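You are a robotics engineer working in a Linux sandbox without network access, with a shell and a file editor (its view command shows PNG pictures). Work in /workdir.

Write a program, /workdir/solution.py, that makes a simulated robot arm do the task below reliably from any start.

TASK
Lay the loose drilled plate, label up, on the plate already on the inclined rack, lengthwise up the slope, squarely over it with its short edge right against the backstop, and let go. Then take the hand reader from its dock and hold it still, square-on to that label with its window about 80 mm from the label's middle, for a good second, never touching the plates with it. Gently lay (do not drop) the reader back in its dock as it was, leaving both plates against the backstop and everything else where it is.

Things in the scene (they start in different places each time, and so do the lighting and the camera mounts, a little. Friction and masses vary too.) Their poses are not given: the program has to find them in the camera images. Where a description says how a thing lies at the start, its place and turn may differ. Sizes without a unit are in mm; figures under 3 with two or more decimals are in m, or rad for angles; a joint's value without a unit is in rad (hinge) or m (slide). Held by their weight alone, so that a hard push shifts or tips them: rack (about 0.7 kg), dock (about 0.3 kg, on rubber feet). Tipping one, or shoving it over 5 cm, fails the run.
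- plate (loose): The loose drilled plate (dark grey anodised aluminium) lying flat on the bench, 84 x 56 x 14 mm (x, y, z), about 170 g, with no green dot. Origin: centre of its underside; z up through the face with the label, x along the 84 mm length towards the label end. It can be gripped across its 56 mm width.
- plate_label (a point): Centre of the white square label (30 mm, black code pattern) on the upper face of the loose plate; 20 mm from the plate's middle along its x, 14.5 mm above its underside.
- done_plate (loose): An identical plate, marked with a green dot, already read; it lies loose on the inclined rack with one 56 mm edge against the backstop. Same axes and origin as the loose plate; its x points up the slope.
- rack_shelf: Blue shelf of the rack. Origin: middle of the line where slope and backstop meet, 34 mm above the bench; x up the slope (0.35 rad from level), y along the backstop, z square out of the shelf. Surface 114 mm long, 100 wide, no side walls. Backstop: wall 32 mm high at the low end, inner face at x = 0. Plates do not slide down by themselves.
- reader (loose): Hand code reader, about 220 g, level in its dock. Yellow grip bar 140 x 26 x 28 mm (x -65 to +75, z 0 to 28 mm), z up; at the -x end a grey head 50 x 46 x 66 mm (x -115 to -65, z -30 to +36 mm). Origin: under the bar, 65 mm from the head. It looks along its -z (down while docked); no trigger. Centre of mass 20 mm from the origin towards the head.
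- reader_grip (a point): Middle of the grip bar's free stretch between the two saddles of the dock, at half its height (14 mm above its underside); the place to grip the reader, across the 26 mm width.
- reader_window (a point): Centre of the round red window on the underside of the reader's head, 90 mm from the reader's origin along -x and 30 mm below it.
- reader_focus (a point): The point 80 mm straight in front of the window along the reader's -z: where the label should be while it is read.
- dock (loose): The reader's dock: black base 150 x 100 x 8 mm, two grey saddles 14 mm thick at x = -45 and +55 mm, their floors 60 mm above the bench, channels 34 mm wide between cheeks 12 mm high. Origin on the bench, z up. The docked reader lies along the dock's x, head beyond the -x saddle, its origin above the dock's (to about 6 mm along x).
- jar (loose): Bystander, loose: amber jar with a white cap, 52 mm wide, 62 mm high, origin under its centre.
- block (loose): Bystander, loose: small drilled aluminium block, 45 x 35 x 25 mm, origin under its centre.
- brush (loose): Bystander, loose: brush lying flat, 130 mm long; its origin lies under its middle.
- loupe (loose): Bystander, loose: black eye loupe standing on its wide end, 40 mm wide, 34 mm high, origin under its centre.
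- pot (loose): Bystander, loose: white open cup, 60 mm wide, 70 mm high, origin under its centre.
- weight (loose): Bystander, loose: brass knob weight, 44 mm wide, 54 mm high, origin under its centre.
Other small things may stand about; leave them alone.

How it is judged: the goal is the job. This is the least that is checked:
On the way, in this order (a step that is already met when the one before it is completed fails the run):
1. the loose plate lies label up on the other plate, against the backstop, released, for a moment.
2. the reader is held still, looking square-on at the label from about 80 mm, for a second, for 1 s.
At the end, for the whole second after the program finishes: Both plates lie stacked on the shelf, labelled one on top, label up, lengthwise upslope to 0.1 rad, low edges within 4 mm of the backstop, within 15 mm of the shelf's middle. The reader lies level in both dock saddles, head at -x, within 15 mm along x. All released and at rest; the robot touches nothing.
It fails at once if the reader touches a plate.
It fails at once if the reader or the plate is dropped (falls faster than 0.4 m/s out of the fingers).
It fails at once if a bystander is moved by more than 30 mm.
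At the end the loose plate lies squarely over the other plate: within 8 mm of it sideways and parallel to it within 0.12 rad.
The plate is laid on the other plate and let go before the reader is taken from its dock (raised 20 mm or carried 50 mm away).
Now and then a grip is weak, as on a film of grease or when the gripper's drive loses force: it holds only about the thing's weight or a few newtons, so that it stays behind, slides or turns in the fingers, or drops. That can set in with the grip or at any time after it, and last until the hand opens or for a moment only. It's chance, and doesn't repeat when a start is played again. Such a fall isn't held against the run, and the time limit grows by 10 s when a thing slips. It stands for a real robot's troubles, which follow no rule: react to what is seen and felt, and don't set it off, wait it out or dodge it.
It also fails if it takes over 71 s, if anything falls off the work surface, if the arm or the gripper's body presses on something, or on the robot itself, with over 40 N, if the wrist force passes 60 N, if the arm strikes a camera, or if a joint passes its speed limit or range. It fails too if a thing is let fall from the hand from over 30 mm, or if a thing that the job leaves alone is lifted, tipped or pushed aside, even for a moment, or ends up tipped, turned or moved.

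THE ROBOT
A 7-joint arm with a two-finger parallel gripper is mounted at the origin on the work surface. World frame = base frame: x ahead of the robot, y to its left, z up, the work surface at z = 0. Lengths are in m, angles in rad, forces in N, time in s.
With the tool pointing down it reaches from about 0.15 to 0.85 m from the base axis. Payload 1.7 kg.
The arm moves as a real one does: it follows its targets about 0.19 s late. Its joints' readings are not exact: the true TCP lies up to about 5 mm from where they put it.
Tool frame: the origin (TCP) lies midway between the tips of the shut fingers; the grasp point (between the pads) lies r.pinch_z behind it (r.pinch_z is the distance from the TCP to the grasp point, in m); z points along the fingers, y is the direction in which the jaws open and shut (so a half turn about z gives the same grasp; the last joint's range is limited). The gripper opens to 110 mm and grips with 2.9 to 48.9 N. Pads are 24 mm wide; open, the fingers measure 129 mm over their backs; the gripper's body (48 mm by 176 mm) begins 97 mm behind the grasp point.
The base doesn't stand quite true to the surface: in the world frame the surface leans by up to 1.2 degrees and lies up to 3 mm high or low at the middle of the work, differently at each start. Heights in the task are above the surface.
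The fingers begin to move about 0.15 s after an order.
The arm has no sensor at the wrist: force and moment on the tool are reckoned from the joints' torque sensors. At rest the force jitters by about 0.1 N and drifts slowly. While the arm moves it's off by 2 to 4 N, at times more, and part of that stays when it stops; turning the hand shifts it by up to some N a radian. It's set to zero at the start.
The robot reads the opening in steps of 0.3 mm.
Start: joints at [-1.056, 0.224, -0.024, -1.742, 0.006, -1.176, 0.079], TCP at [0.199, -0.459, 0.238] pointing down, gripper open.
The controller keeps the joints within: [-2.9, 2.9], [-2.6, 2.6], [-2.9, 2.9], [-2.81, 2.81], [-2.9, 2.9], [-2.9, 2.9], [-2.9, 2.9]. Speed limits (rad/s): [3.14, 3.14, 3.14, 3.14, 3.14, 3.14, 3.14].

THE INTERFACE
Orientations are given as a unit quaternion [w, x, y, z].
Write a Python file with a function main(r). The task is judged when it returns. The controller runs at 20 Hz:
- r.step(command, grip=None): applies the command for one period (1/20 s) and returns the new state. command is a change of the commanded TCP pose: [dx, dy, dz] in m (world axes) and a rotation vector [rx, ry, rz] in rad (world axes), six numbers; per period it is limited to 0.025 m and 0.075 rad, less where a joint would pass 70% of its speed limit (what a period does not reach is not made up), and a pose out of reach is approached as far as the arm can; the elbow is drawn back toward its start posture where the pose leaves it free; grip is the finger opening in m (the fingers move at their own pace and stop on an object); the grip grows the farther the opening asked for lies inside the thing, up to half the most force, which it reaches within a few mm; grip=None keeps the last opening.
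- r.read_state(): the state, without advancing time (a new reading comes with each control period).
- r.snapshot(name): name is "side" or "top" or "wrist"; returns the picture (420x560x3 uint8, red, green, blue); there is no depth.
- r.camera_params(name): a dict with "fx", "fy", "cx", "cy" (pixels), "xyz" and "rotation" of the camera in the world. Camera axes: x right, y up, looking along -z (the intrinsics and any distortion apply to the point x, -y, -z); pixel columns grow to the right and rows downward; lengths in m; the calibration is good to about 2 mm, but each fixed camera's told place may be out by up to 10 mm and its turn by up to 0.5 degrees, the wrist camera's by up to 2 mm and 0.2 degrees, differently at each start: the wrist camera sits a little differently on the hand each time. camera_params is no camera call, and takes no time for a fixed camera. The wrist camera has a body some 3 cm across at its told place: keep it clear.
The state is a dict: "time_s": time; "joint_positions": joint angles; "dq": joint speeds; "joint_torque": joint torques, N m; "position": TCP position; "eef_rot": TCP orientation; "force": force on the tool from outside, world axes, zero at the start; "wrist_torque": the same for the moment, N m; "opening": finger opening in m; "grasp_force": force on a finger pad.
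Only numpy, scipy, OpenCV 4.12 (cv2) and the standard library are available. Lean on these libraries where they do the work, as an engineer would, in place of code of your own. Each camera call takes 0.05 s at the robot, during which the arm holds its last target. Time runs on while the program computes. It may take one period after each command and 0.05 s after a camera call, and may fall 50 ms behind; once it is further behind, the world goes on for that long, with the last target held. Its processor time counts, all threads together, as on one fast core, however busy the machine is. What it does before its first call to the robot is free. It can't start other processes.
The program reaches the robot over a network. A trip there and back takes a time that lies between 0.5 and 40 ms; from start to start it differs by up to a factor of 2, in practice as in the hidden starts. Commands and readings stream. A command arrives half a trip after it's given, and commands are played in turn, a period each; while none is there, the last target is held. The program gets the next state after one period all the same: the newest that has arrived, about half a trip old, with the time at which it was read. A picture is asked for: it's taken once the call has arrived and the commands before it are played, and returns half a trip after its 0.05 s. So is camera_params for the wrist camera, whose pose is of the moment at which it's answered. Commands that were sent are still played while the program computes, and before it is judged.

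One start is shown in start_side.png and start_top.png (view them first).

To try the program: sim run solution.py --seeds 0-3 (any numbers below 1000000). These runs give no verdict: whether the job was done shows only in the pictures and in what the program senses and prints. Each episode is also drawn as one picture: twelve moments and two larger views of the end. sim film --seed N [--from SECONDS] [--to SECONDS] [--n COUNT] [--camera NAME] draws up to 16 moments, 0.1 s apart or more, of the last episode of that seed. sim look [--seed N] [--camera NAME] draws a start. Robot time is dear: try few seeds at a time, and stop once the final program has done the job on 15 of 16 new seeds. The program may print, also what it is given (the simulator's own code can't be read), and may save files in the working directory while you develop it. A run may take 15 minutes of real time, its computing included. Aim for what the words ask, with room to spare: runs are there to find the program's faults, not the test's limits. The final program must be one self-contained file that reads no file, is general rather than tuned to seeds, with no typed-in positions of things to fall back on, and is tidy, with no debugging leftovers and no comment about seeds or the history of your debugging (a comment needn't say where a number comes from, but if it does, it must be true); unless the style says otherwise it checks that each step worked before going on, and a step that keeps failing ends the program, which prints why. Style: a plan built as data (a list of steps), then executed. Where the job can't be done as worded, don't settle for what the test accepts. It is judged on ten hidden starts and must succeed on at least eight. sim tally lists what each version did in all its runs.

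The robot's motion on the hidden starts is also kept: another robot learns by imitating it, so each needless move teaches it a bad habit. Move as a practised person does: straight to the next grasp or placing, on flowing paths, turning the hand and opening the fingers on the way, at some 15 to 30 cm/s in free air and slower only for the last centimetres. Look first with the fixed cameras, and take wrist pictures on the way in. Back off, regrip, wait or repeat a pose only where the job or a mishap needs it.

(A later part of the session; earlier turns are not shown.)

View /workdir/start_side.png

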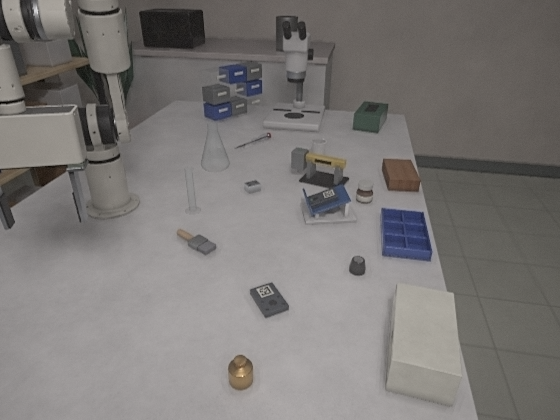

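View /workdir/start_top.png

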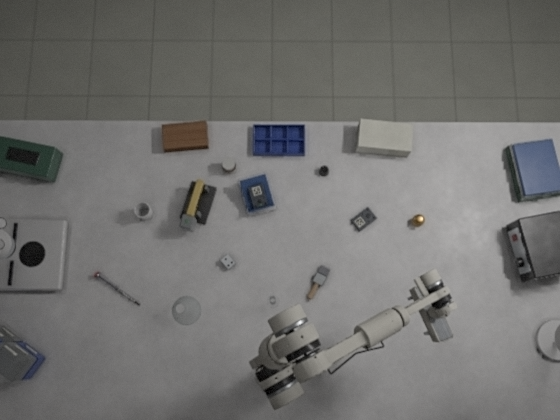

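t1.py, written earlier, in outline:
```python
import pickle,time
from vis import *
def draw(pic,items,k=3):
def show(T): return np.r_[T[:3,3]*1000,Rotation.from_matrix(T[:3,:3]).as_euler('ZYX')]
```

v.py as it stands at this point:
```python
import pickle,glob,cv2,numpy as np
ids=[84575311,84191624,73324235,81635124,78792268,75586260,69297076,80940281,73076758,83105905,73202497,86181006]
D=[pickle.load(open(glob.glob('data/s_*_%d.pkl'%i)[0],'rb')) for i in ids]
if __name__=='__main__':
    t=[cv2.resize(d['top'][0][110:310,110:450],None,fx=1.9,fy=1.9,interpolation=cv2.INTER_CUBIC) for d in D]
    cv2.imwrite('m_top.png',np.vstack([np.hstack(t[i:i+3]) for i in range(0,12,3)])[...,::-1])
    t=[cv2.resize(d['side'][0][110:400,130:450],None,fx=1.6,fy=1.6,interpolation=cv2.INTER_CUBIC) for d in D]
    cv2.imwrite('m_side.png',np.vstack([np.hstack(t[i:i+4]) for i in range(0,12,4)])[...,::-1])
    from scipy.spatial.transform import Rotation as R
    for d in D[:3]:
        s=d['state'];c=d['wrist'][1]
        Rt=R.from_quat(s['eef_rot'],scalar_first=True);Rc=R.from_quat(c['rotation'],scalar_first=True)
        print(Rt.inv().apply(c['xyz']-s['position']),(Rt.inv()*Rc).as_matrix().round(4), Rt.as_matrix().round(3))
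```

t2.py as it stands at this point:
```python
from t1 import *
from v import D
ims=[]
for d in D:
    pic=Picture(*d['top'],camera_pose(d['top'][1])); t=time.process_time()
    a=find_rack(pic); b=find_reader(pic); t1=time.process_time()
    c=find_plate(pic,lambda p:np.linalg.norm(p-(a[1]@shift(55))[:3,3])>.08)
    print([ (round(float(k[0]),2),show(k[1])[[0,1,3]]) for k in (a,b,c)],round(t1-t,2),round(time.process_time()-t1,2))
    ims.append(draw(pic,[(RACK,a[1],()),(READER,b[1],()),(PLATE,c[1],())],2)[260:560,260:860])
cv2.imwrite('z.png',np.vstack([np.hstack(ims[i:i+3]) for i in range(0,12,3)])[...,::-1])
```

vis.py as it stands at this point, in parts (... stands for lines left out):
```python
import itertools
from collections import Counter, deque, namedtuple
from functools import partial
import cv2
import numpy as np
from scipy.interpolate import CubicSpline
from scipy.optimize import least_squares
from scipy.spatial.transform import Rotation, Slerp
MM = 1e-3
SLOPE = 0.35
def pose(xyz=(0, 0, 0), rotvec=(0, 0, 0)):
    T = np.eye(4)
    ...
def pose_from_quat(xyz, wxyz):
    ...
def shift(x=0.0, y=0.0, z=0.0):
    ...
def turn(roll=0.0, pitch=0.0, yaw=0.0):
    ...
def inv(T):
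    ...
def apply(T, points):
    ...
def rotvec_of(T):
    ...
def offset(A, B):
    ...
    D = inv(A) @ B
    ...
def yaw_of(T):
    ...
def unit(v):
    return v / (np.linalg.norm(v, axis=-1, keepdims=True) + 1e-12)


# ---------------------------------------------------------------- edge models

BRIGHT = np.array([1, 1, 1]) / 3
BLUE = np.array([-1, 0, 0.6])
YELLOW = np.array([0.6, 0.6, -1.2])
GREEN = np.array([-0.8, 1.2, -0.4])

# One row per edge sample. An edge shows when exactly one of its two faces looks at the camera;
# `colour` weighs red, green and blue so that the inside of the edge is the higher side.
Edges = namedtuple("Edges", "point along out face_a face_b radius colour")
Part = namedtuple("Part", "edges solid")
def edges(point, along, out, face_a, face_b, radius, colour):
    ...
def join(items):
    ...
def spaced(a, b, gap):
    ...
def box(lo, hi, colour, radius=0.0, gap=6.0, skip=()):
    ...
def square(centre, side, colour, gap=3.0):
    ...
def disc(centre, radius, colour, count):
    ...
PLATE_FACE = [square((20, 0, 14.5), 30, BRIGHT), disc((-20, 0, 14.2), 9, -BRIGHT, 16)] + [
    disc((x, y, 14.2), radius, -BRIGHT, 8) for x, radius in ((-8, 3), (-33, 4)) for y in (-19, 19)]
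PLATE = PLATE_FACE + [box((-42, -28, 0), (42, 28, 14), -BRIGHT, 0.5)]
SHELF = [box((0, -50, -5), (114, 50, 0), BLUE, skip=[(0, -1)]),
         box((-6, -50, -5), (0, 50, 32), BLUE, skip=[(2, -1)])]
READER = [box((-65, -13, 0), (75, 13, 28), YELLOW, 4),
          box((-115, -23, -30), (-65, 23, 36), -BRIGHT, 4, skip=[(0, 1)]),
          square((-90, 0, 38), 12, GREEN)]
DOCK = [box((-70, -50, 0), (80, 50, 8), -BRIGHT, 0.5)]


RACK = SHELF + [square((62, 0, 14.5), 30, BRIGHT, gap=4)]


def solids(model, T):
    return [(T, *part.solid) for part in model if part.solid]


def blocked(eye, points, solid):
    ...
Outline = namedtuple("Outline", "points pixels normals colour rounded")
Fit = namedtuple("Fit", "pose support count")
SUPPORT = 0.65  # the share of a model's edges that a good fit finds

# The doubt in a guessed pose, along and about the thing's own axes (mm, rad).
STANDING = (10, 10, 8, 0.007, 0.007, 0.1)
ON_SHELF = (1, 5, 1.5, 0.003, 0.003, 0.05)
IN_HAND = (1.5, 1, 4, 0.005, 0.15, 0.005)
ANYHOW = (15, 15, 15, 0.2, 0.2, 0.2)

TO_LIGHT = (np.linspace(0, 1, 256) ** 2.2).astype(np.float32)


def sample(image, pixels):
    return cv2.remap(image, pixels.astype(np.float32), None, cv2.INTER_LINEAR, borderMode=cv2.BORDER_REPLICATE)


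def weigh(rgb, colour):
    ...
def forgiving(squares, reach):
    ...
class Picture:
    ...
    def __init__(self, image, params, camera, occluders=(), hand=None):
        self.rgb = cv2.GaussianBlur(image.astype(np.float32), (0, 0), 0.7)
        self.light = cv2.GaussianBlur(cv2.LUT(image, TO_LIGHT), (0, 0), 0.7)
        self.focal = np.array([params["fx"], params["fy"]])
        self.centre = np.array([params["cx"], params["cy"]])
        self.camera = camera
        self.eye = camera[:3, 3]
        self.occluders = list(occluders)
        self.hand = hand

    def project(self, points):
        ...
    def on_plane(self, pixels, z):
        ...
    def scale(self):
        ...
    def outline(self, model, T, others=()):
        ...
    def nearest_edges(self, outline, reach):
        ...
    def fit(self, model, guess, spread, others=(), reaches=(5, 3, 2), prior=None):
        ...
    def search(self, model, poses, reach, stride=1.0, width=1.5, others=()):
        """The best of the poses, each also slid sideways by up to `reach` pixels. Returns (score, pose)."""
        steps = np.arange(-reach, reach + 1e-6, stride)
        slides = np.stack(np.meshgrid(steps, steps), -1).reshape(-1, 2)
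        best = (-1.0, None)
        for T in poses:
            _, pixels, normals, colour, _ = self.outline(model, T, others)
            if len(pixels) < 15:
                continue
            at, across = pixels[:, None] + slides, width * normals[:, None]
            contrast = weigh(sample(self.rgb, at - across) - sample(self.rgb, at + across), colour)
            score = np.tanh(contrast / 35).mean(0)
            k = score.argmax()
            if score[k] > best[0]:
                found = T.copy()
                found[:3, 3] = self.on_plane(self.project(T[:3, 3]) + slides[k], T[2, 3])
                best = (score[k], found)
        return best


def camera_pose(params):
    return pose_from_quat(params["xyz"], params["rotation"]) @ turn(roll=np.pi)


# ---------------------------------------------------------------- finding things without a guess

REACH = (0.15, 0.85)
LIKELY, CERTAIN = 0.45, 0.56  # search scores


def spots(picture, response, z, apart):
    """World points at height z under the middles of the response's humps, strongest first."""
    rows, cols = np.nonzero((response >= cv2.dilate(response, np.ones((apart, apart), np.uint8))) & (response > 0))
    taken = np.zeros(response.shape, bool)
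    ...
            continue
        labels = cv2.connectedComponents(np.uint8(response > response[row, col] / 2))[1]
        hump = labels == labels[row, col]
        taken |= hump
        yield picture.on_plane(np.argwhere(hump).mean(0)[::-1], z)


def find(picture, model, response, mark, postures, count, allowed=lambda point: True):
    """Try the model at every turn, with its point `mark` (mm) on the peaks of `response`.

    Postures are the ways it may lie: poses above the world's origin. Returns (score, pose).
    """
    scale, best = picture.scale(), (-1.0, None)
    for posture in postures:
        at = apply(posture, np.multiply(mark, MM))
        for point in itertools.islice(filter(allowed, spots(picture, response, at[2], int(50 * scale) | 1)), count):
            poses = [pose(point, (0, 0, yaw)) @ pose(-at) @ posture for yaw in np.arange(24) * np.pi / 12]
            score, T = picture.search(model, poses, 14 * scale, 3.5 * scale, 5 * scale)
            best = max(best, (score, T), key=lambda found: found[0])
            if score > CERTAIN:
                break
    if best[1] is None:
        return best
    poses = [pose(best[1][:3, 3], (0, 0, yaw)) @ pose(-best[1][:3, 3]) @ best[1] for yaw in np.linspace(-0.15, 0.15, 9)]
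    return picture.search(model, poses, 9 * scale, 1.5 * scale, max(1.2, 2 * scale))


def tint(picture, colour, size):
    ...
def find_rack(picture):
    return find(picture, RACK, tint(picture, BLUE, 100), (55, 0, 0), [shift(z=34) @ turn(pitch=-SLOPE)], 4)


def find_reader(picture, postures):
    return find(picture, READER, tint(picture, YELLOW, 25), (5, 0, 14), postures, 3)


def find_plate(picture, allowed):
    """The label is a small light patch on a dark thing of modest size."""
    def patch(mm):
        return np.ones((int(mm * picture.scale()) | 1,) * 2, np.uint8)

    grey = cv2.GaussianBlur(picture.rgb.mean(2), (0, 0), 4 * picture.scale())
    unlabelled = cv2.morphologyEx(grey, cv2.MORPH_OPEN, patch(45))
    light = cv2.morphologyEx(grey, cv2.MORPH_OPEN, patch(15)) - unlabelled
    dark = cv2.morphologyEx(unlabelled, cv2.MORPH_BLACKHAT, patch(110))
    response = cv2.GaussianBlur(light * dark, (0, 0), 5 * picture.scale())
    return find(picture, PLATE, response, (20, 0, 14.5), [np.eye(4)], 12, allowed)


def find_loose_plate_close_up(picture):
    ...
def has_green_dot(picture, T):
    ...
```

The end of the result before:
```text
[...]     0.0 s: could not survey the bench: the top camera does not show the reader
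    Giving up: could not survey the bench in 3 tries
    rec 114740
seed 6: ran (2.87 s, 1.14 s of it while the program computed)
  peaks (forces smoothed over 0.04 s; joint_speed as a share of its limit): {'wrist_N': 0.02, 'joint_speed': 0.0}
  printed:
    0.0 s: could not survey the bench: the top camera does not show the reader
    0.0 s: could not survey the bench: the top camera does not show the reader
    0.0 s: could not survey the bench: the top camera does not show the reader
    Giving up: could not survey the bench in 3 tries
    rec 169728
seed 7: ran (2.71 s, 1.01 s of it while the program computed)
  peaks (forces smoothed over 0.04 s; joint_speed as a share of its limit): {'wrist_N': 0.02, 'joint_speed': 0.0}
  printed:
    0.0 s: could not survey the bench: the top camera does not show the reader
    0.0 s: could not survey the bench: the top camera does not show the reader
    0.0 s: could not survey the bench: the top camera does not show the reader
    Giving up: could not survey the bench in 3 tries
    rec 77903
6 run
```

```bash
cd /workdir; cat > probe2.py <<'E'
import pickle
def main(r):
    p=r.camera_params('top'); im=r.snapshot('top')
    with open('data/top_%.0f.pkl'%(p['xyz'][0]*1e6),'wb') as f: pickle.dump((im,p),f)
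E
sim run probe2.py --seeds 100-127 | tail -1
python3 - <<'E'
def rep(s,a,b):
    assert a in s,a
    return s.replace(a,b)
s=open('vis.py').read()
s=rep(s,"np.tanh(contrast / 35)","np.tanh(contrast / 25)")
s=rep(s,"RACK = SHELF + [square((62, 0, 14.5), 30, BRIGHT, gap=4)]\n","""
# What still shows from afar.
RACK_OUTLINE = SHELF + [square((62, 0, 14.5), 30, BRIGHT, gap=4)]
PLATE_OUTLINE = [PLATE[0], PLATE[-1]]
READER_OUTLINE = READER[:2]
""")
s=rep(s,"find(picture, RACK,","find(picture, RACK_OUTLINE,")
s=rep(s,"find(picture, READER,","find(picture, READER_OUTLINE,")
s=rep(s,"find(picture, PLATE,","find(picture, PLATE_OUTLINE,")
s=rep(s,"            best = max(best, (score, T), key=lambda found: found[0])\n","            best = max(best, (score, T), key=lambda found: found[0]); SC.append(round(float(score),2))\n")
s=s.replace("LIKELY, CERTAIN = 0.45, 0.56","SC=[]\nLIKELY, CERTAIN = 0.45, 0.96")
open('vis_t.py','w').write(s)
open('vis.py','w').write(s.replace("; SC.append(round(float(score),2))","").replace("SC=[]\n","").replace("0.45, 0.96","0.45, 0.56"))
E
cat > t2.py <<'E'
from t1 import draw,show,pickle,time
from vis_t import *
from v import D
import glob
np.set_printoptions(precision=2,suppress=True,linewidth=200)
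ims=[]
for top in [d['top'] for d in D]+[pickle.load(open(f,'rb')) for f in sorted(glob.glob('data/top_*'))]:
    pic=Picture(*top,camera_pose(top[1])); o=[]
    def run(f,*a):
        SC.clear(); r=f(pic,*a); o.append('%.2f/%.2f/%.2f #%d %5.2f'%(r[0],max(SC),sorted(SC)[-2],np.argmax(SC),yaw_of(r[1]))); return r
    a=run(find_rack); b=run(find_reader,[shift(z=60)])
    flip=b[1]@shift(x=10)@turn(yaw=np.pi); o.append('flip %.2f'%pic.search(READER_OUTLINE,[flip],3,.5,1.2)[0])
    c=run(find_plate,lambda p:min(np.linalg.norm((p-T[:3,3])[:2]) for T in (a[1]@shift(50),b[1]))>.07)
    print(' | '.join(o))
    ims.append(draw(pic,[(RACK_OUTLINE,a[1],()),(READER_OUTLINE,b[1],()),(PLATE_OUTLINE,c[1],())],2)[280:520,300:820])
cv2.imwrite('z.png',np.vstack([np.hstack(ims[i:i+4]) for i in range(12,40,4)])[...,::-1])
E
OMP_NUM_THREADS=1 python3 t2.py
```

View /workdir/z.png

```text
28 run
0.82/0.81/0.18 #0 -0.34 | 0.66/0.69/0.25 #1  0.11 | flip 0.60 | 0.83/0.80/0.54 #4 -1.16
0.82/0.85/0.32 #1  0.30 | 0.76/0.78/0.35 #0 -0.07 | flip 0.63 | 0.94/0.94/0.62 #1 -1.72
0.74/0.75/0.24 #0 -0.30 | 0.67/0.59/0.28 #1 -0.41 | flip 0.53 | 0.89/0.88/0.56 #1  2.51
0.86/0.87/0.20 #0  0.07 | 0.66/0.65/0.26 #1 -0.34 | flip 0.59 | 0.85/0.84/0.57 #3 -1.23
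0.74/0.77/0.35 #1 -0.30 | 0.66/0.68/0.30 #1 -0.26 | flip 0.57 | 0.88/0.88/0.56 #1 -1.31
0.80/0.80/0.19 #0 -0.15 | 0.69/0.64/0.24 #0 -0.45 | flip 0.50 | 0.88/0.87/0.52 #4  2.36
0.64/0.62/0.19 #0 -0.07 | 0.62/0.63/0.25 #0 -0.22 | flip 0.49 | 0.80/0.80/0.50 #2  2.51
0.78/0.80/0.25 #0 -0.19 | 0.66/0.62/0.32 #1  0.15 | flip 0.58 | 0.84/0.84/0.56 #1 -2.54
0.78/0.79/0.19 #0  0.19 | 0.69/0.70/0.27 #1 -0.04 | flip 0.57 | 0.85/0.83/0.56 #2 -1.83
0.81/0.81/0.29 #0  0.19 | 0.63/0.66/0.25 #1  0.26 | flip 0.52 | 0.88/0.87/0.57 #3  1.12
0.71/0.73/0.09 #0 -0.26 | 0.62/0.59/0.27 #1  0.19 | flip 0.56 | 0.70/0.72/0.52 #2  0.30
0.81/0.83/0.34 #1 -0.34 | 0.72/0.74/0.32 #1 -0.19 | flip 0.63 | 0.88/0.87/0.57 #2  0.75
0.67/0.68/0.29 #1 -0.19 | 0.57/0.55/0.25 #0 -0.37 | flip 0.46 | 0.80/0.80/0.48 #2 -2.62
0.85/0.82/0.24 #0 -0.11 | 0.74/0.74/0.30 #0 -0.07 | flip 0.59 | 0.89/0.91/0.53 #2  1.87
0.80/0.82/0.21 #0  0.22 | 0.70/0.74/0.29 #1  0.00 | flip 0.53 | 0.89/0.89/0.57 #2 -1.65
0.72/0.73/0.24 #0 -0.19 | 0.66/0.69/0.26 #1  0.30 | flip 0.57 | 0.85/0.85/0.59 #2 -2.28
0.72/0.70/0.19 #0 -0.15 | 0.68/0.69/0.29 #0  0.04 | flip 0.56 | 0.82/0.82/0.57 #3 -0.86
0.77/0.76/0.21 #0  0.15 | 0.56/0.59/0.29 #1 -3.10 | flip 0.50 | 0.92/0.92/0.59 #2  2.02
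0.69/0.69/0.32 #1  0.07 | 0.66/0.60/0.23 #0 -0.11 | flip 0.53 | 0.82/0.81/0.51 #1 -2.21
0.78/0.79/0.17 #0  0.22 | 0.64/0.65/0.26 #1  0.04 | flip 0.52 | 0.72/0.71/0.55 #6 -0.93
0.78/0.78/0.31 #0  0.19 | 0.68/0.70/0.25 #1  0.30 | flip 0.57 | 0.86/0.86/0.53 #2  1.76
0.71/0.71/0.20 #0  0.37 | 0.64/0.64/0.29 #1  0.34 | flip 0.56 | 0.87/0.84/0.51 #2 -0.93
0.80/0.81/0.25 #0  0.07 | 0.65/0.67/0.24 #0 -0.26 | flip 0.58 | 0.83/0.82/0.52 #1 -0.26
0.29/0.30/0.18 #0  0.26 | 0.64/0.67/0.22 #0  0.04 | flip 0.48 | 0.85/0.84/0.48 #4 -0.97
0.76/0.78/0.21 #0  0.04 | 0.63/0.66/0.30 #1 -3.10 | flip 0.58 | 0.90/0.90/0.53 #2 -2.13
0.76/0.76/0.37 #1 -0.11 | 0.69/0.60/0.28 #1 -0.11 | flip 0.62 | 0.87/0.88/0.56 #3 -2.36
0.77/0.79/0.24 #0 -0.26 | 0.67/0.60/0.29 #1 -0.37 | flip 0.57 | 0.89/0.88/0.51 #1  1.98
0.82/0.83/0.30 #0 -0.22 | 0.67/0.67/0.26 #1 -0.19 | flip 0.57 | 0.91/0.90/0.52 #1 -0.86
0.82/0.79/0.22 #0  0.11 | 0.65/0.67/0.21 #1  0.30 | flip 0.55 | 0.87/0.85/0.56 #2 -1.46
0.82/0.78/0.28 #0  0.11 | 0.68/0.61/0.31 #1 -0.15 | flip 0.56 | 0.94/0.94/0.53 #1  2.21
0.71/0.72/0.26 #0 -0.34 | 0.64/0.66/0.25 #0  0.22 | flip 0.53 | 0.80/0.79/0.51 #2  0.15
0.78/0.81/0.36 #1 -0.26 | 0.67/0.66/0.28 #1 -0.11 | flip 0.60 | 0.87/0.87/0.53 #3  1.12
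0.79/0.78/0.23 #0  0.15 | 0.70/0.72/0.31 #0 -0.07 | flip 0.53 | 0.89/0.88/0.53 #2  0.04
0.77/0.79/0.36 #1  0.04 | 0.64/0.64/0.27 #1  0.07 | flip 0.52 | 0.91/0.90/0.54 #1  2.62
0.79/0.79/0.39 #0  0.11 | 0.65/0.63/0.29 #1 -0.11 | flip 0.57 | 0.84/0.84/0.57 #3  0.97
0.76/0.78/0.31 #0 -0.34 | 0.75/0.70/0.26 #1 -0.19 | flip 0.59 | 0.83/0.81/0.57 #1  0.49
0.53/0.55/0.26 #0 -0.07 | 0.69/0.73/0.26 #0 -0.26 | flip 0.57 | 0.89/0.89/0.52 #2  2.62
0.70/0.71/0.23 #0 -0.22 | 0.62/0.61/0.23 #0  0.19 | flip 0.52 | 0.86/0.89/0.53 #1  1.53
0.80/0.78/0.27 #0 -0.11 | 0.66/0.68/0.32 #1  0.22 | flip 0.55 | 0.83/0.80/0.58 #3 -2.24
0.38/0.40/0.15 #0  0.26 | 0.62/0.59/0.30 #0  0.11 | flip 0.46 | 0.86/0.88/0.52 #2 -1.27
```

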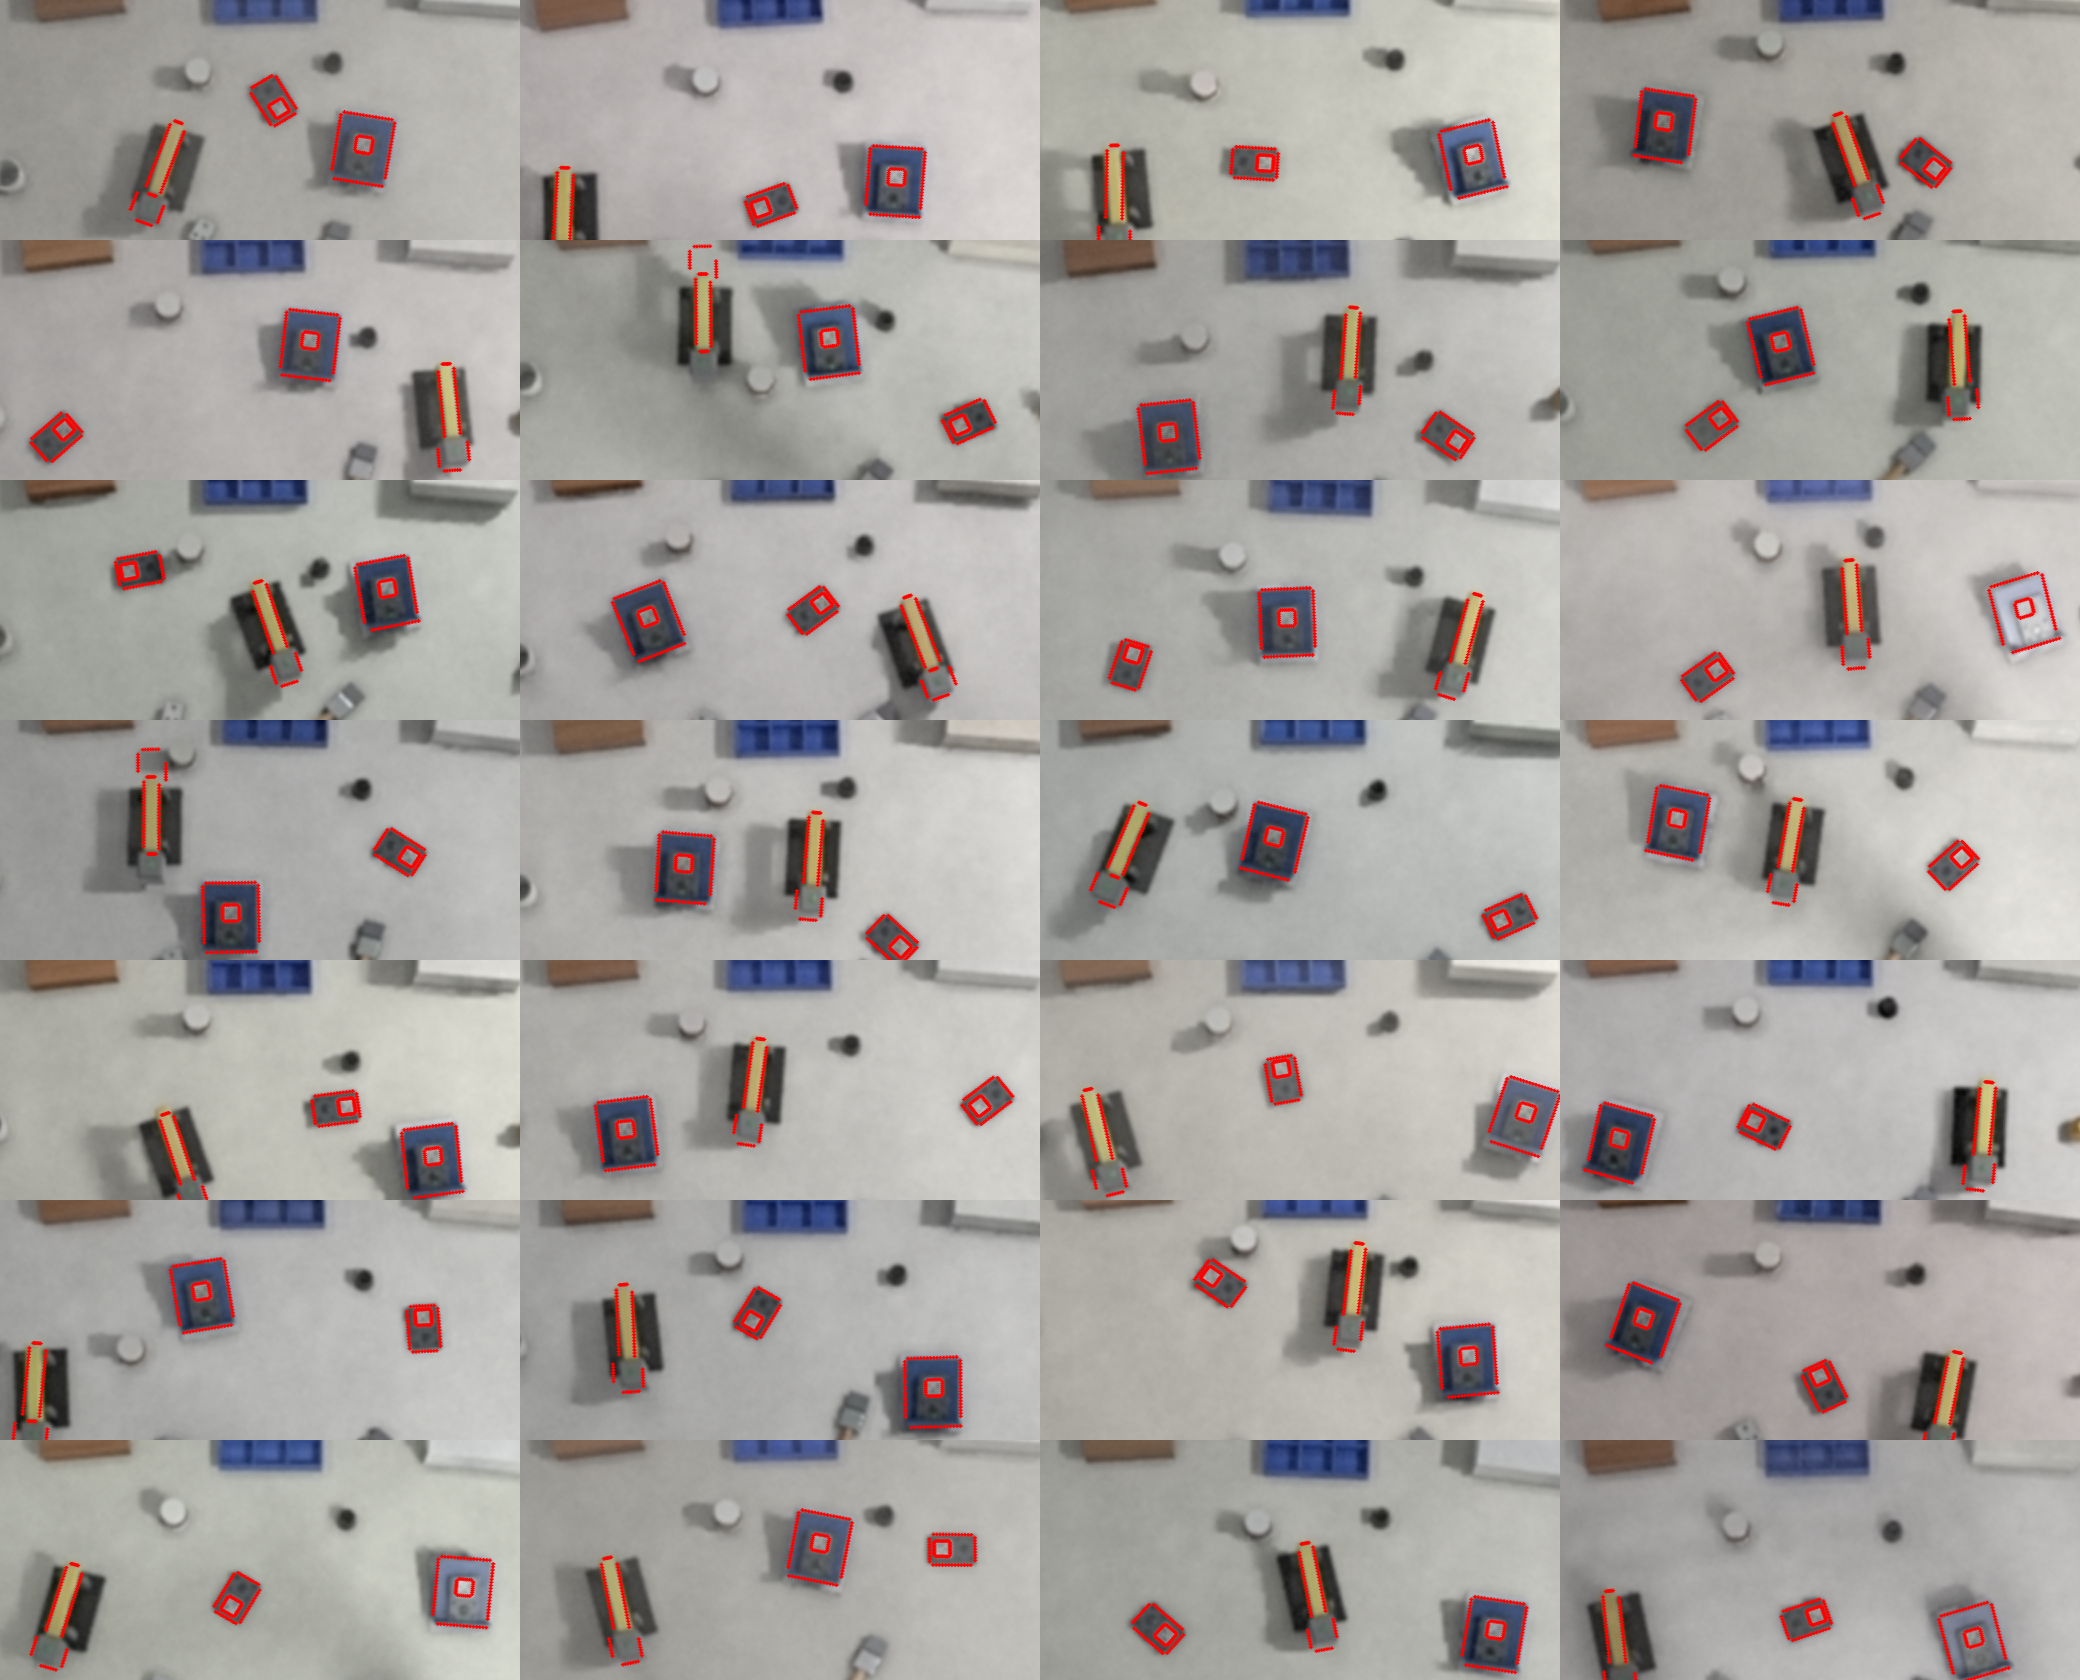

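```bash
cd /workdir; for s in $(seq 100 127); do a=$(sim look --seed $s --camera top | cut -d' ' -f2); mv $a data/lt_$s.png; done
cat > probe2.py <<'E'
import pickle
def main(r):
    p=r.camera_params('top')
    with open('data/side_%.0f.pkl'%(p['xyz'][0]*1e6),'wb') as f: pickle.dump((r.snapshot('side'),r.camera_params('side')),f)
    print('%.0f'%(p['xyz'][0]*1e6))
E
sim run probe2.py --seeds 100-127 | grep -E '^seed|^    [0-9]' | awk '/^seed/{s=$2;next}{print s,$1}' | tr -d : > data/keys.txt
python3 - <<'E'
def rep(s,a,b):
    assert a in s,a
    return s.replace(a,b)
s=open('vis.py').read()
s=rep(s,"BLUE = np.array([-1, 0, 0.6])","BLUE = np.array([-1.3, 0, 1.3])")
s=rep(s,'''        self.rgb = cv2.GaussianBlur(image.astype(np.float32), (0, 0), 0.7)
        self.light = cv2.GaussianBlur(cv2.LUT(image, TO_LIGHT), (0, 0), 0.7)
''','''        grey = np.median(image[::8, ::8], (0, 1))  # most of any picture is the grey bench
        balance = np.diag(grey.mean() / grey)
        self.rgb = cv2.GaussianBlur(cv2.transform(np.float32(image), balance), (0, 0), 0.7)
        self.light = cv2.GaussianBlur(cv2.transform(cv2.LUT(image, TO_LIGHT), balance ** GAMMA), (0, 0), 0.7)
''')
s=rep(s,"TO_LIGHT = (np.linspace(0, 1, 256) ** 2.2).astype(np.float32)","GAMMA = 2.2\nTO_LIGHT = np.float32(np.linspace(0, 1, 256) ** GAMMA)")
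a=s.index("def find(picture"); b=s.index("def find_plate")
s=s[:a]+'''def spun(T, yaws, about=(0, 0, 0)):
    """The pose turned by each of the yaws about the vertical through its point `about` (mm)."""
    centre = apply(T, np.multiply(about, MM))
    return [pose(centre, (0, 0, yaw)) @ pose(-centre) @ T for yaw in yaws]


def find(pictures, model, response, mark, postures, count, allowed=lambda point: True):
    """Try the model at every turn, with its point `mark` (mm) on the humps of `response`.

    The response belongs to the first picture; the others help to choose among the candidates.
    Postures are the ways the thing may lie, as poses above the world's origin. Returns (score, pose).
    """
    picture, scale, candidates = pictures[0], pictures[0].scale(), []
    for posture in postures:
        at = apply(posture, np.multiply(mark, MM))
        for point in itertools.islice(filter(allowed, spots(picture, response, at[2], int(50 * scale) | 1)), count):
            score, T = picture.search(model, spun(pose(point - at) @ posture, np.arange(24) * np.pi / 12, mark),
                                      14 * scale, 3.5 * scale, 5 * scale)
            if T is not None:
                candidates.append((score, T))
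            if score > CERTAIN:
                break
    best = (-1.0, None)
    for _, rough in sorted(candidates, key=lambda c: -c[0])[:2]:
        for half in (0, np.pi):
            score, T = picture.search(model, spun(rough, half + np.linspace(-0.15, 0.15, 7), mark),
                                      10 * scale, 2 * scale, max(1.2, 2 * scale))
            if T is not None:
                score = np.mean([score] + [other.search(model, [T], 15, 1.5)[0] for other in pictures[1:]])
                best = max(best, (score, T), key=lambda c: c[0]); SC.append(round(float(score),2))
    return best


def tint(picture, colour, size):
    """How much of a colour there is over patches of `size` mm."""
    strength = picture.rgb @ np.float32(colour) / (picture.rgb.sum(2) + 40)
    return cv2.blur(strength, (int(size * picture.scale()) | 1,) * 2)


def find_rack(pictures):
    lying = shift(z=34) @ turn(pitch=-SLOPE)
    return find(pictures, RACK_OUTLINE, tint(pictures[0], BLUE, 100), (55, 0, 0), [lying], 4)


def find_reader(pictures, postures):
    return find(pictures, READER_OUTLINE, tint(pictures[0], YELLOW, 25), (5, 0, 14), postures, 3)


'''+s[b:]
s=rep(s,'''def find_plate(picture, allowed):
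    """The label is a small light patch on a dark thing of modest size."""
''','''def find_plate(pictures, allowed):
    """The label is a small light patch on a dark thing of modest size."""
    picture = pictures[0]

''')
s=rep(s,"find(picture, PLATE_OUTLINE","find(pictures, PLATE_OUTLINE")
s=rep(s,"LIKELY, CERTAIN = 0.45, 0.56","SC=[]\nLIKELY, CERTAIN = 0.4, 0.7")
open('vis_t.py','w').write(s)
open('vis.py','w').write(s.replace("; SC.append(round(float(score),2))","").replace("SC=[]\n",""))
E
cat > t2.py <<'E'
from t1 import draw,show,pickle,time
from vis_t import *
from v import D
np.set_printoptions(precision=2,suppress=True,linewidth=200)
L=lambda f:pickle.load(open(f,'rb'))
S=[(i,d['top'],d['side']) for i,d in enumerate(D)]+[(s,L('data/top_%s.pkl'%k),L('data/side_%s.pkl'%k)) for s,k in map(str.split,open('data/keys.txt'))]
for seed,*v in S:
    t=time.process_time()
    P=[Picture(*x,camera_pose(x[1])) for x in v]; o=[]
    def run(f,*a):
        SC.clear(); r=f(P,*a); o.append('%.2f/%.2f %5.2f'%(r[0],sorted(SC)[-2],yaw_of(r[1]))); return r
    a=run(find_rack); b=run(find_reader,[shift(z=60)])
    c=run(find_plate,lambda p:min(np.linalg.norm((p-T[:3,3])[:2]) for T in (a[1]@shift(50),b[1]))>.07)
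    print(seed,' | '.join(o),round(time.process_time()-t,2),'rel yaw %.2f'%((yaw_of(c[1])-np.arctan2(c[1][1,3],c[1][0,3])-.12+np.pi)%(2*np.pi)-np.pi))
E
OMP_NUM_THREADS=1 python3 t2.py; python3 t1.py | grep -A1 blue_ | grep -v ' v '
```

```text
0 0.79/0.40 -0.36 | 0.65/0.54  0.11 | 0.88/0.57 -1.15 0.17 rel yaw -1.61
1 0.71/0.44  0.31 | 0.78/0.54 -0.05 | 0.93/0.51 -1.73 0.12 rel yaw -2.58
2 0.51/0.34 -0.26 | 0.72/0.58 -0.41 | 0.91/0.57  2.52 0.18 rel yaw 2.85
3 0.73/0.40  0.05 | 0.71/0.58 -0.31 | 0.90/0.46 -1.26 0.15 rel yaw -2.02
4 0.55/0.35 -0.31 | 0.72/0.53 -0.26 | 0.92/0.58 -1.36 0.19 rel yaw -1.13
5 0.74/0.38 -0.16 | 0.74/0.55 -0.42 | 0.86/0.51  2.36 0.16 rel yaw 2.29
6 0.61/0.29 -0.10 | 0.70/0.53 -0.21 | 0.82/0.54  2.52 0.19 rel yaw 2.50
7 0.74/0.42 -0.21 | 0.72/0.54  0.16 | 0.85/0.48 -2.52 0.13 rel yaw -3.11
8 0.52/0.32  0.21 | 0.73/0.56 -0.05 | 0.90/0.53 -1.83 0.19 rel yaw -2.01
9 0.74/0.44  0.21 | 0.66/0.52  0.26 | 0.81/0.53  1.15 0.15 rel yaw 0.48
10 0.65/0.34 -0.26 | 0.67/0.54  0.16 | 0.75/0.49  0.31 0.14 rel yaw -0.32
11 0.56/0.41 -0.31 | 0.76/0.59 -0.26 | 0.84/0.53  0.74 0.15 rel yaw 0.33
100 0.69/0.31 -0.31 | 0.69/0.54  0.21 | 0.86/0.55  0.16 0.19 rel yaw 0.03
101 0.73/0.40  0.05 | 0.70/0.53 -0.10 | 0.80/0.52  0.95 0.15 rel yaw 0.58
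102 0.63/0.35 -0.11 | 0.71/0.55  0.05 | 0.84/0.51 -0.89 0.2 rel yaw -1.66
103 0.77/0.45  0.26 | 0.70/0.55  0.00 | 0.93/0.59 -1.67 0.13 rel yaw -1.99
104 0.53/0.38 -0.26 | 0.70/0.58 -0.10 | 0.84/0.55  1.10 0.2 rel yaw 0.77
105 0.61/0.34  0.00 | 0.69/0.60 -0.00 | 0.93/0.53 -2.14 0.19 rel yaw -1.92
106 0.67/0.37 -0.05 | 0.68/0.54 -0.26 | 0.84/0.47  2.62 0.16 rel yaw 2.40
107 0.68/0.38  0.16 | 0.70/0.59  0.31 | 0.70/0.52  1.73 0.19 rel yaw 1.32
108 0.72/0.35 -0.10 | 0.69/0.56  0.21 | 0.85/0.50 -2.26 0.15 rel yaw -2.87
109 0.71/0.37 -0.10 | 0.77/0.56 -0.10 | 0.86/0.59  1.88 0.11 rel yaw 1.77
110 0.73/0.41  0.00 | 0.68/0.56  0.05 | 0.88/0.52  2.62 0.15 rel yaw 2.39
111 0.70/0.37  0.10 | 0.69/0.54  0.31 | 0.92/0.57 -1.47 0.14 rel yaw -1.33
112 0.61/0.40 -0.31 | 0.76/0.58 -0.16 | 0.88/0.53  0.47 0.18 rel yaw 0.33
113 0.62/0.37  0.05 | 0.72/0.58 -0.26 | 0.84/0.52 -0.21 0.18 rel yaw -0.93
114 0.73/0.45  0.16 | 0.67/0.57 -0.10 | 0.88/0.54  1.99 0.15 rel yaw 2.49
115 0.58/0.37  0.21 | 0.64/0.54  0.05 | 0.82/0.50 -0.90 0.23 rel yaw -1.42
116 0.50/0.28  0.26 | 0.72/0.53  0.05 | 0.89/0.52 -0.95 0.2 rel yaw -1.52
117 0.53/0.38 -0.10 | 0.75/0.59 -0.10 | 0.91/0.52 -2.31 0.19 rel yaw -2.04
118 0.52/0.29 -0.21 | 0.72/0.56  0.31 | 0.91/0.54 -2.26 0.18 rel yaw -2.06
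119 0.62/0.33 -0.26 | 0.72/0.53 -0.37 | 0.90/0.58  1.99 0.18 rel yaw 2.51
120 0.55/0.37  0.10 | 0.66/0.56 -0.15 | 0.95/0.59  2.14 0.18 rel yaw 2.63
121 0.54/0.38  0.05 | 0.75/0.53 -0.10 | 0.90/0.54 -2.19 0.18 rel yaw -1.78
122 0.67/0.37 -0.21 | 0.66/0.49 -0.36 | 0.88/0.47 -2.62 0.19 rel yaw -2.71
123 0.60/0.41 -0.21 | 0.73/0.57 -0.16 | 0.94/0.55 -0.84 0.18 rel yaw -0.57
124 0.62/0.40  0.16 | 0.73/0.59 -0.05 | 0.93/0.54  0.05 0.11 rel yaw 0.35
125 0.69/0.34 -0.21 | 0.68/0.55  0.16 | 0.89/0.60  1.57 0.17 rel yaw 1.92
126 0.51/0.34  0.36 | 0.59/0.59  0.36 | 0.92/0.56 -0.95 0.18 rel yaw -0.97
127 0.55/0.30  0.26 | 0.67/0.50  0.11 | 0.92/0.57 -1.26 0.19 rel yaw -1.44
blue_hi 0.81 [ 540.528 -328.936   50.073   -0.329   -0.345    0.005] 0.97 88 rms 0.1
blue_hi 0.93 [ 502.687 -318.452   38.647   -0.328   -0.333    0.007] 0.89 70 rms 0.18
      (array([40.784,  2.242, -2.021]), array([-0.002, -0.012, -0.001]))
--
blue_mv 0.83 [ 540.617 -329.04    49.343   -0.33    -0.346    0.009] 0.97 88 rms 0.14
blue_mv 0.94 [ 502.866 -318.777   36.522   -0.329   -0.334    0.016] 0.9 70 rms 0.19
      (array([41.089,  2.462, -0.709]), array([-0.007, -0.012, -0.001]))
blue_lo 0.85 [ 540.675 -329.243   48.295   -0.332   -0.342    0.015] 0.95 88 rms 0.11
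blue_lo 0.92 [ 502.914 -318.781   34.187   -0.324   -0.357    0.003] 0.88 84 rms 0.18
      (array([41.589,  2.112, -0.458]), array([ 0.009,  0.015, -0.008]))
--
blue_hi 0.8 [529.828 -25.258  47.176   0.062  -0.354   0.009] 0.95 88 rms 0.12
blue_hi 0.93 [489.945 -30.571  40.405   0.069  -0.342   0.009] 0.94 70 rms 0.08
      (array([40.101,  2.485, -7.099]), array([-0.003, -0.012, -0.007]))
--
blue_mv 0.8 [530.057 -25.386  46.403   0.065  -0.357   0.008] 1.0 88 rms 0.09
blue_mv 0.93 [490.698 -30.73   37.498   0.072  -0.35    0.008] 0.94 70 rms 0.07
      (array([40.291,  2.462, -5.251]), array([-0.003, -0.007, -0.006]))
blue_lo 0.8 [530.41  -25.403  45.907   0.065  -0.358   0.012] 0.99 88 rms 0.11
blue_lo 0.8 [491.313 -30.527  34.501   0.066  -0.333   0.01 ] 0.79 84 rms 0.13
      (array([40.917,  2.495, -2.123]), array([ 0.002, -0.024, -0.001]))
```

```bash
cd /workdir; cat > t6.py <<'E'
from t1 import draw,show,pickle,time
from vis_t import *
L=lambda f:pickle.load(open(f,'rb'))
K=dict(map(str.split,open('data/keys.txt'))); ims=[]
for s in ('126','105','116','127'):
    P=[Picture(*x,camera_pose(x[1])) for x in (L('data/top_%s.pkl'%K[s]),L('data/side_%s.pkl'%K[s]))]
    sc,T=find_reader(P,[shift(z=60)]); r=[]
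    for p in P:
        print([round(float(p.search(READER_OUTLINE,[X],15,1.5)[0]),2) for X in spun(T,(0,np.pi),(5,0,0))])
        X=p.search(READER_OUTLINE,[T],15,1.5)[1]; c=(p.project(X[:3,3])*4).astype(int)
        r.append(draw(p,[(READER_OUTLINE,X,())],4)[c[1]-200:c[1]+200,c[0]-240:c[0]+240])
    ims.append(np.vstack(r))
cv2.imwrite('z.png',np.hstack(ims)[...,::-1])
E
python3 t6.py; for b in 0.7 0.8; do sed -i "s/^BLUE = .*/BLUE = np.array([-1, 0, $b])/" vis.py; python3 t1.py | grep array | sed -n '1,3p;10,12p'; done
```

View /workdir/z.png

```text
[0.7, 0.61]
[0.55, 0.59]
[0.68, 0.68]
[0.77, 0.57]
[0.7, 0.51]
[0.82, 0.6]
[0.7, 0.51]
[0.72, 0.51]
      (array([42.088,  1.925,  2.551]), array([-0.   , -0.008, -0.003]))
      (array([42.175,  1.798,  1.59 ]), array([ 0.017,  0.   , -0.004]))
      (array([42.437,  1.977,  1.7  ]), array([ 0.01 ,  0.013, -0.008]))
      (array([41.561,  2.094, -1.009]), array([-0.004, -0.005, -0.007]))
      (array([41.535,  2.052, -0.705]), array([-0.004,  0.001, -0.004]))
      (array([41.744,  2.109,  0.136]), array([ 0.007,  0.012, -0.005]))
      (array([41.655,  2.018,  1.255]), array([ 0.   , -0.01 , -0.003]))
      (array([41.803,  1.915,  0.704]), array([ 0.017,  0.   , -0.004]))
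      (array([42.191,  2.067,  1.14 ]), array([ 0.01 ,  0.012, -0.007]))
      (array([41.14 ,  2.258, -2.715]), array([-0.004, -0.008, -0.007]))
      (array([41.206,  2.205, -2.028]), array([-0.005, -0.003, -0.004]))
      (array([41.517,  2.242, -0.48 ]), array([ 0.006,  0.006, -0.005]))
```

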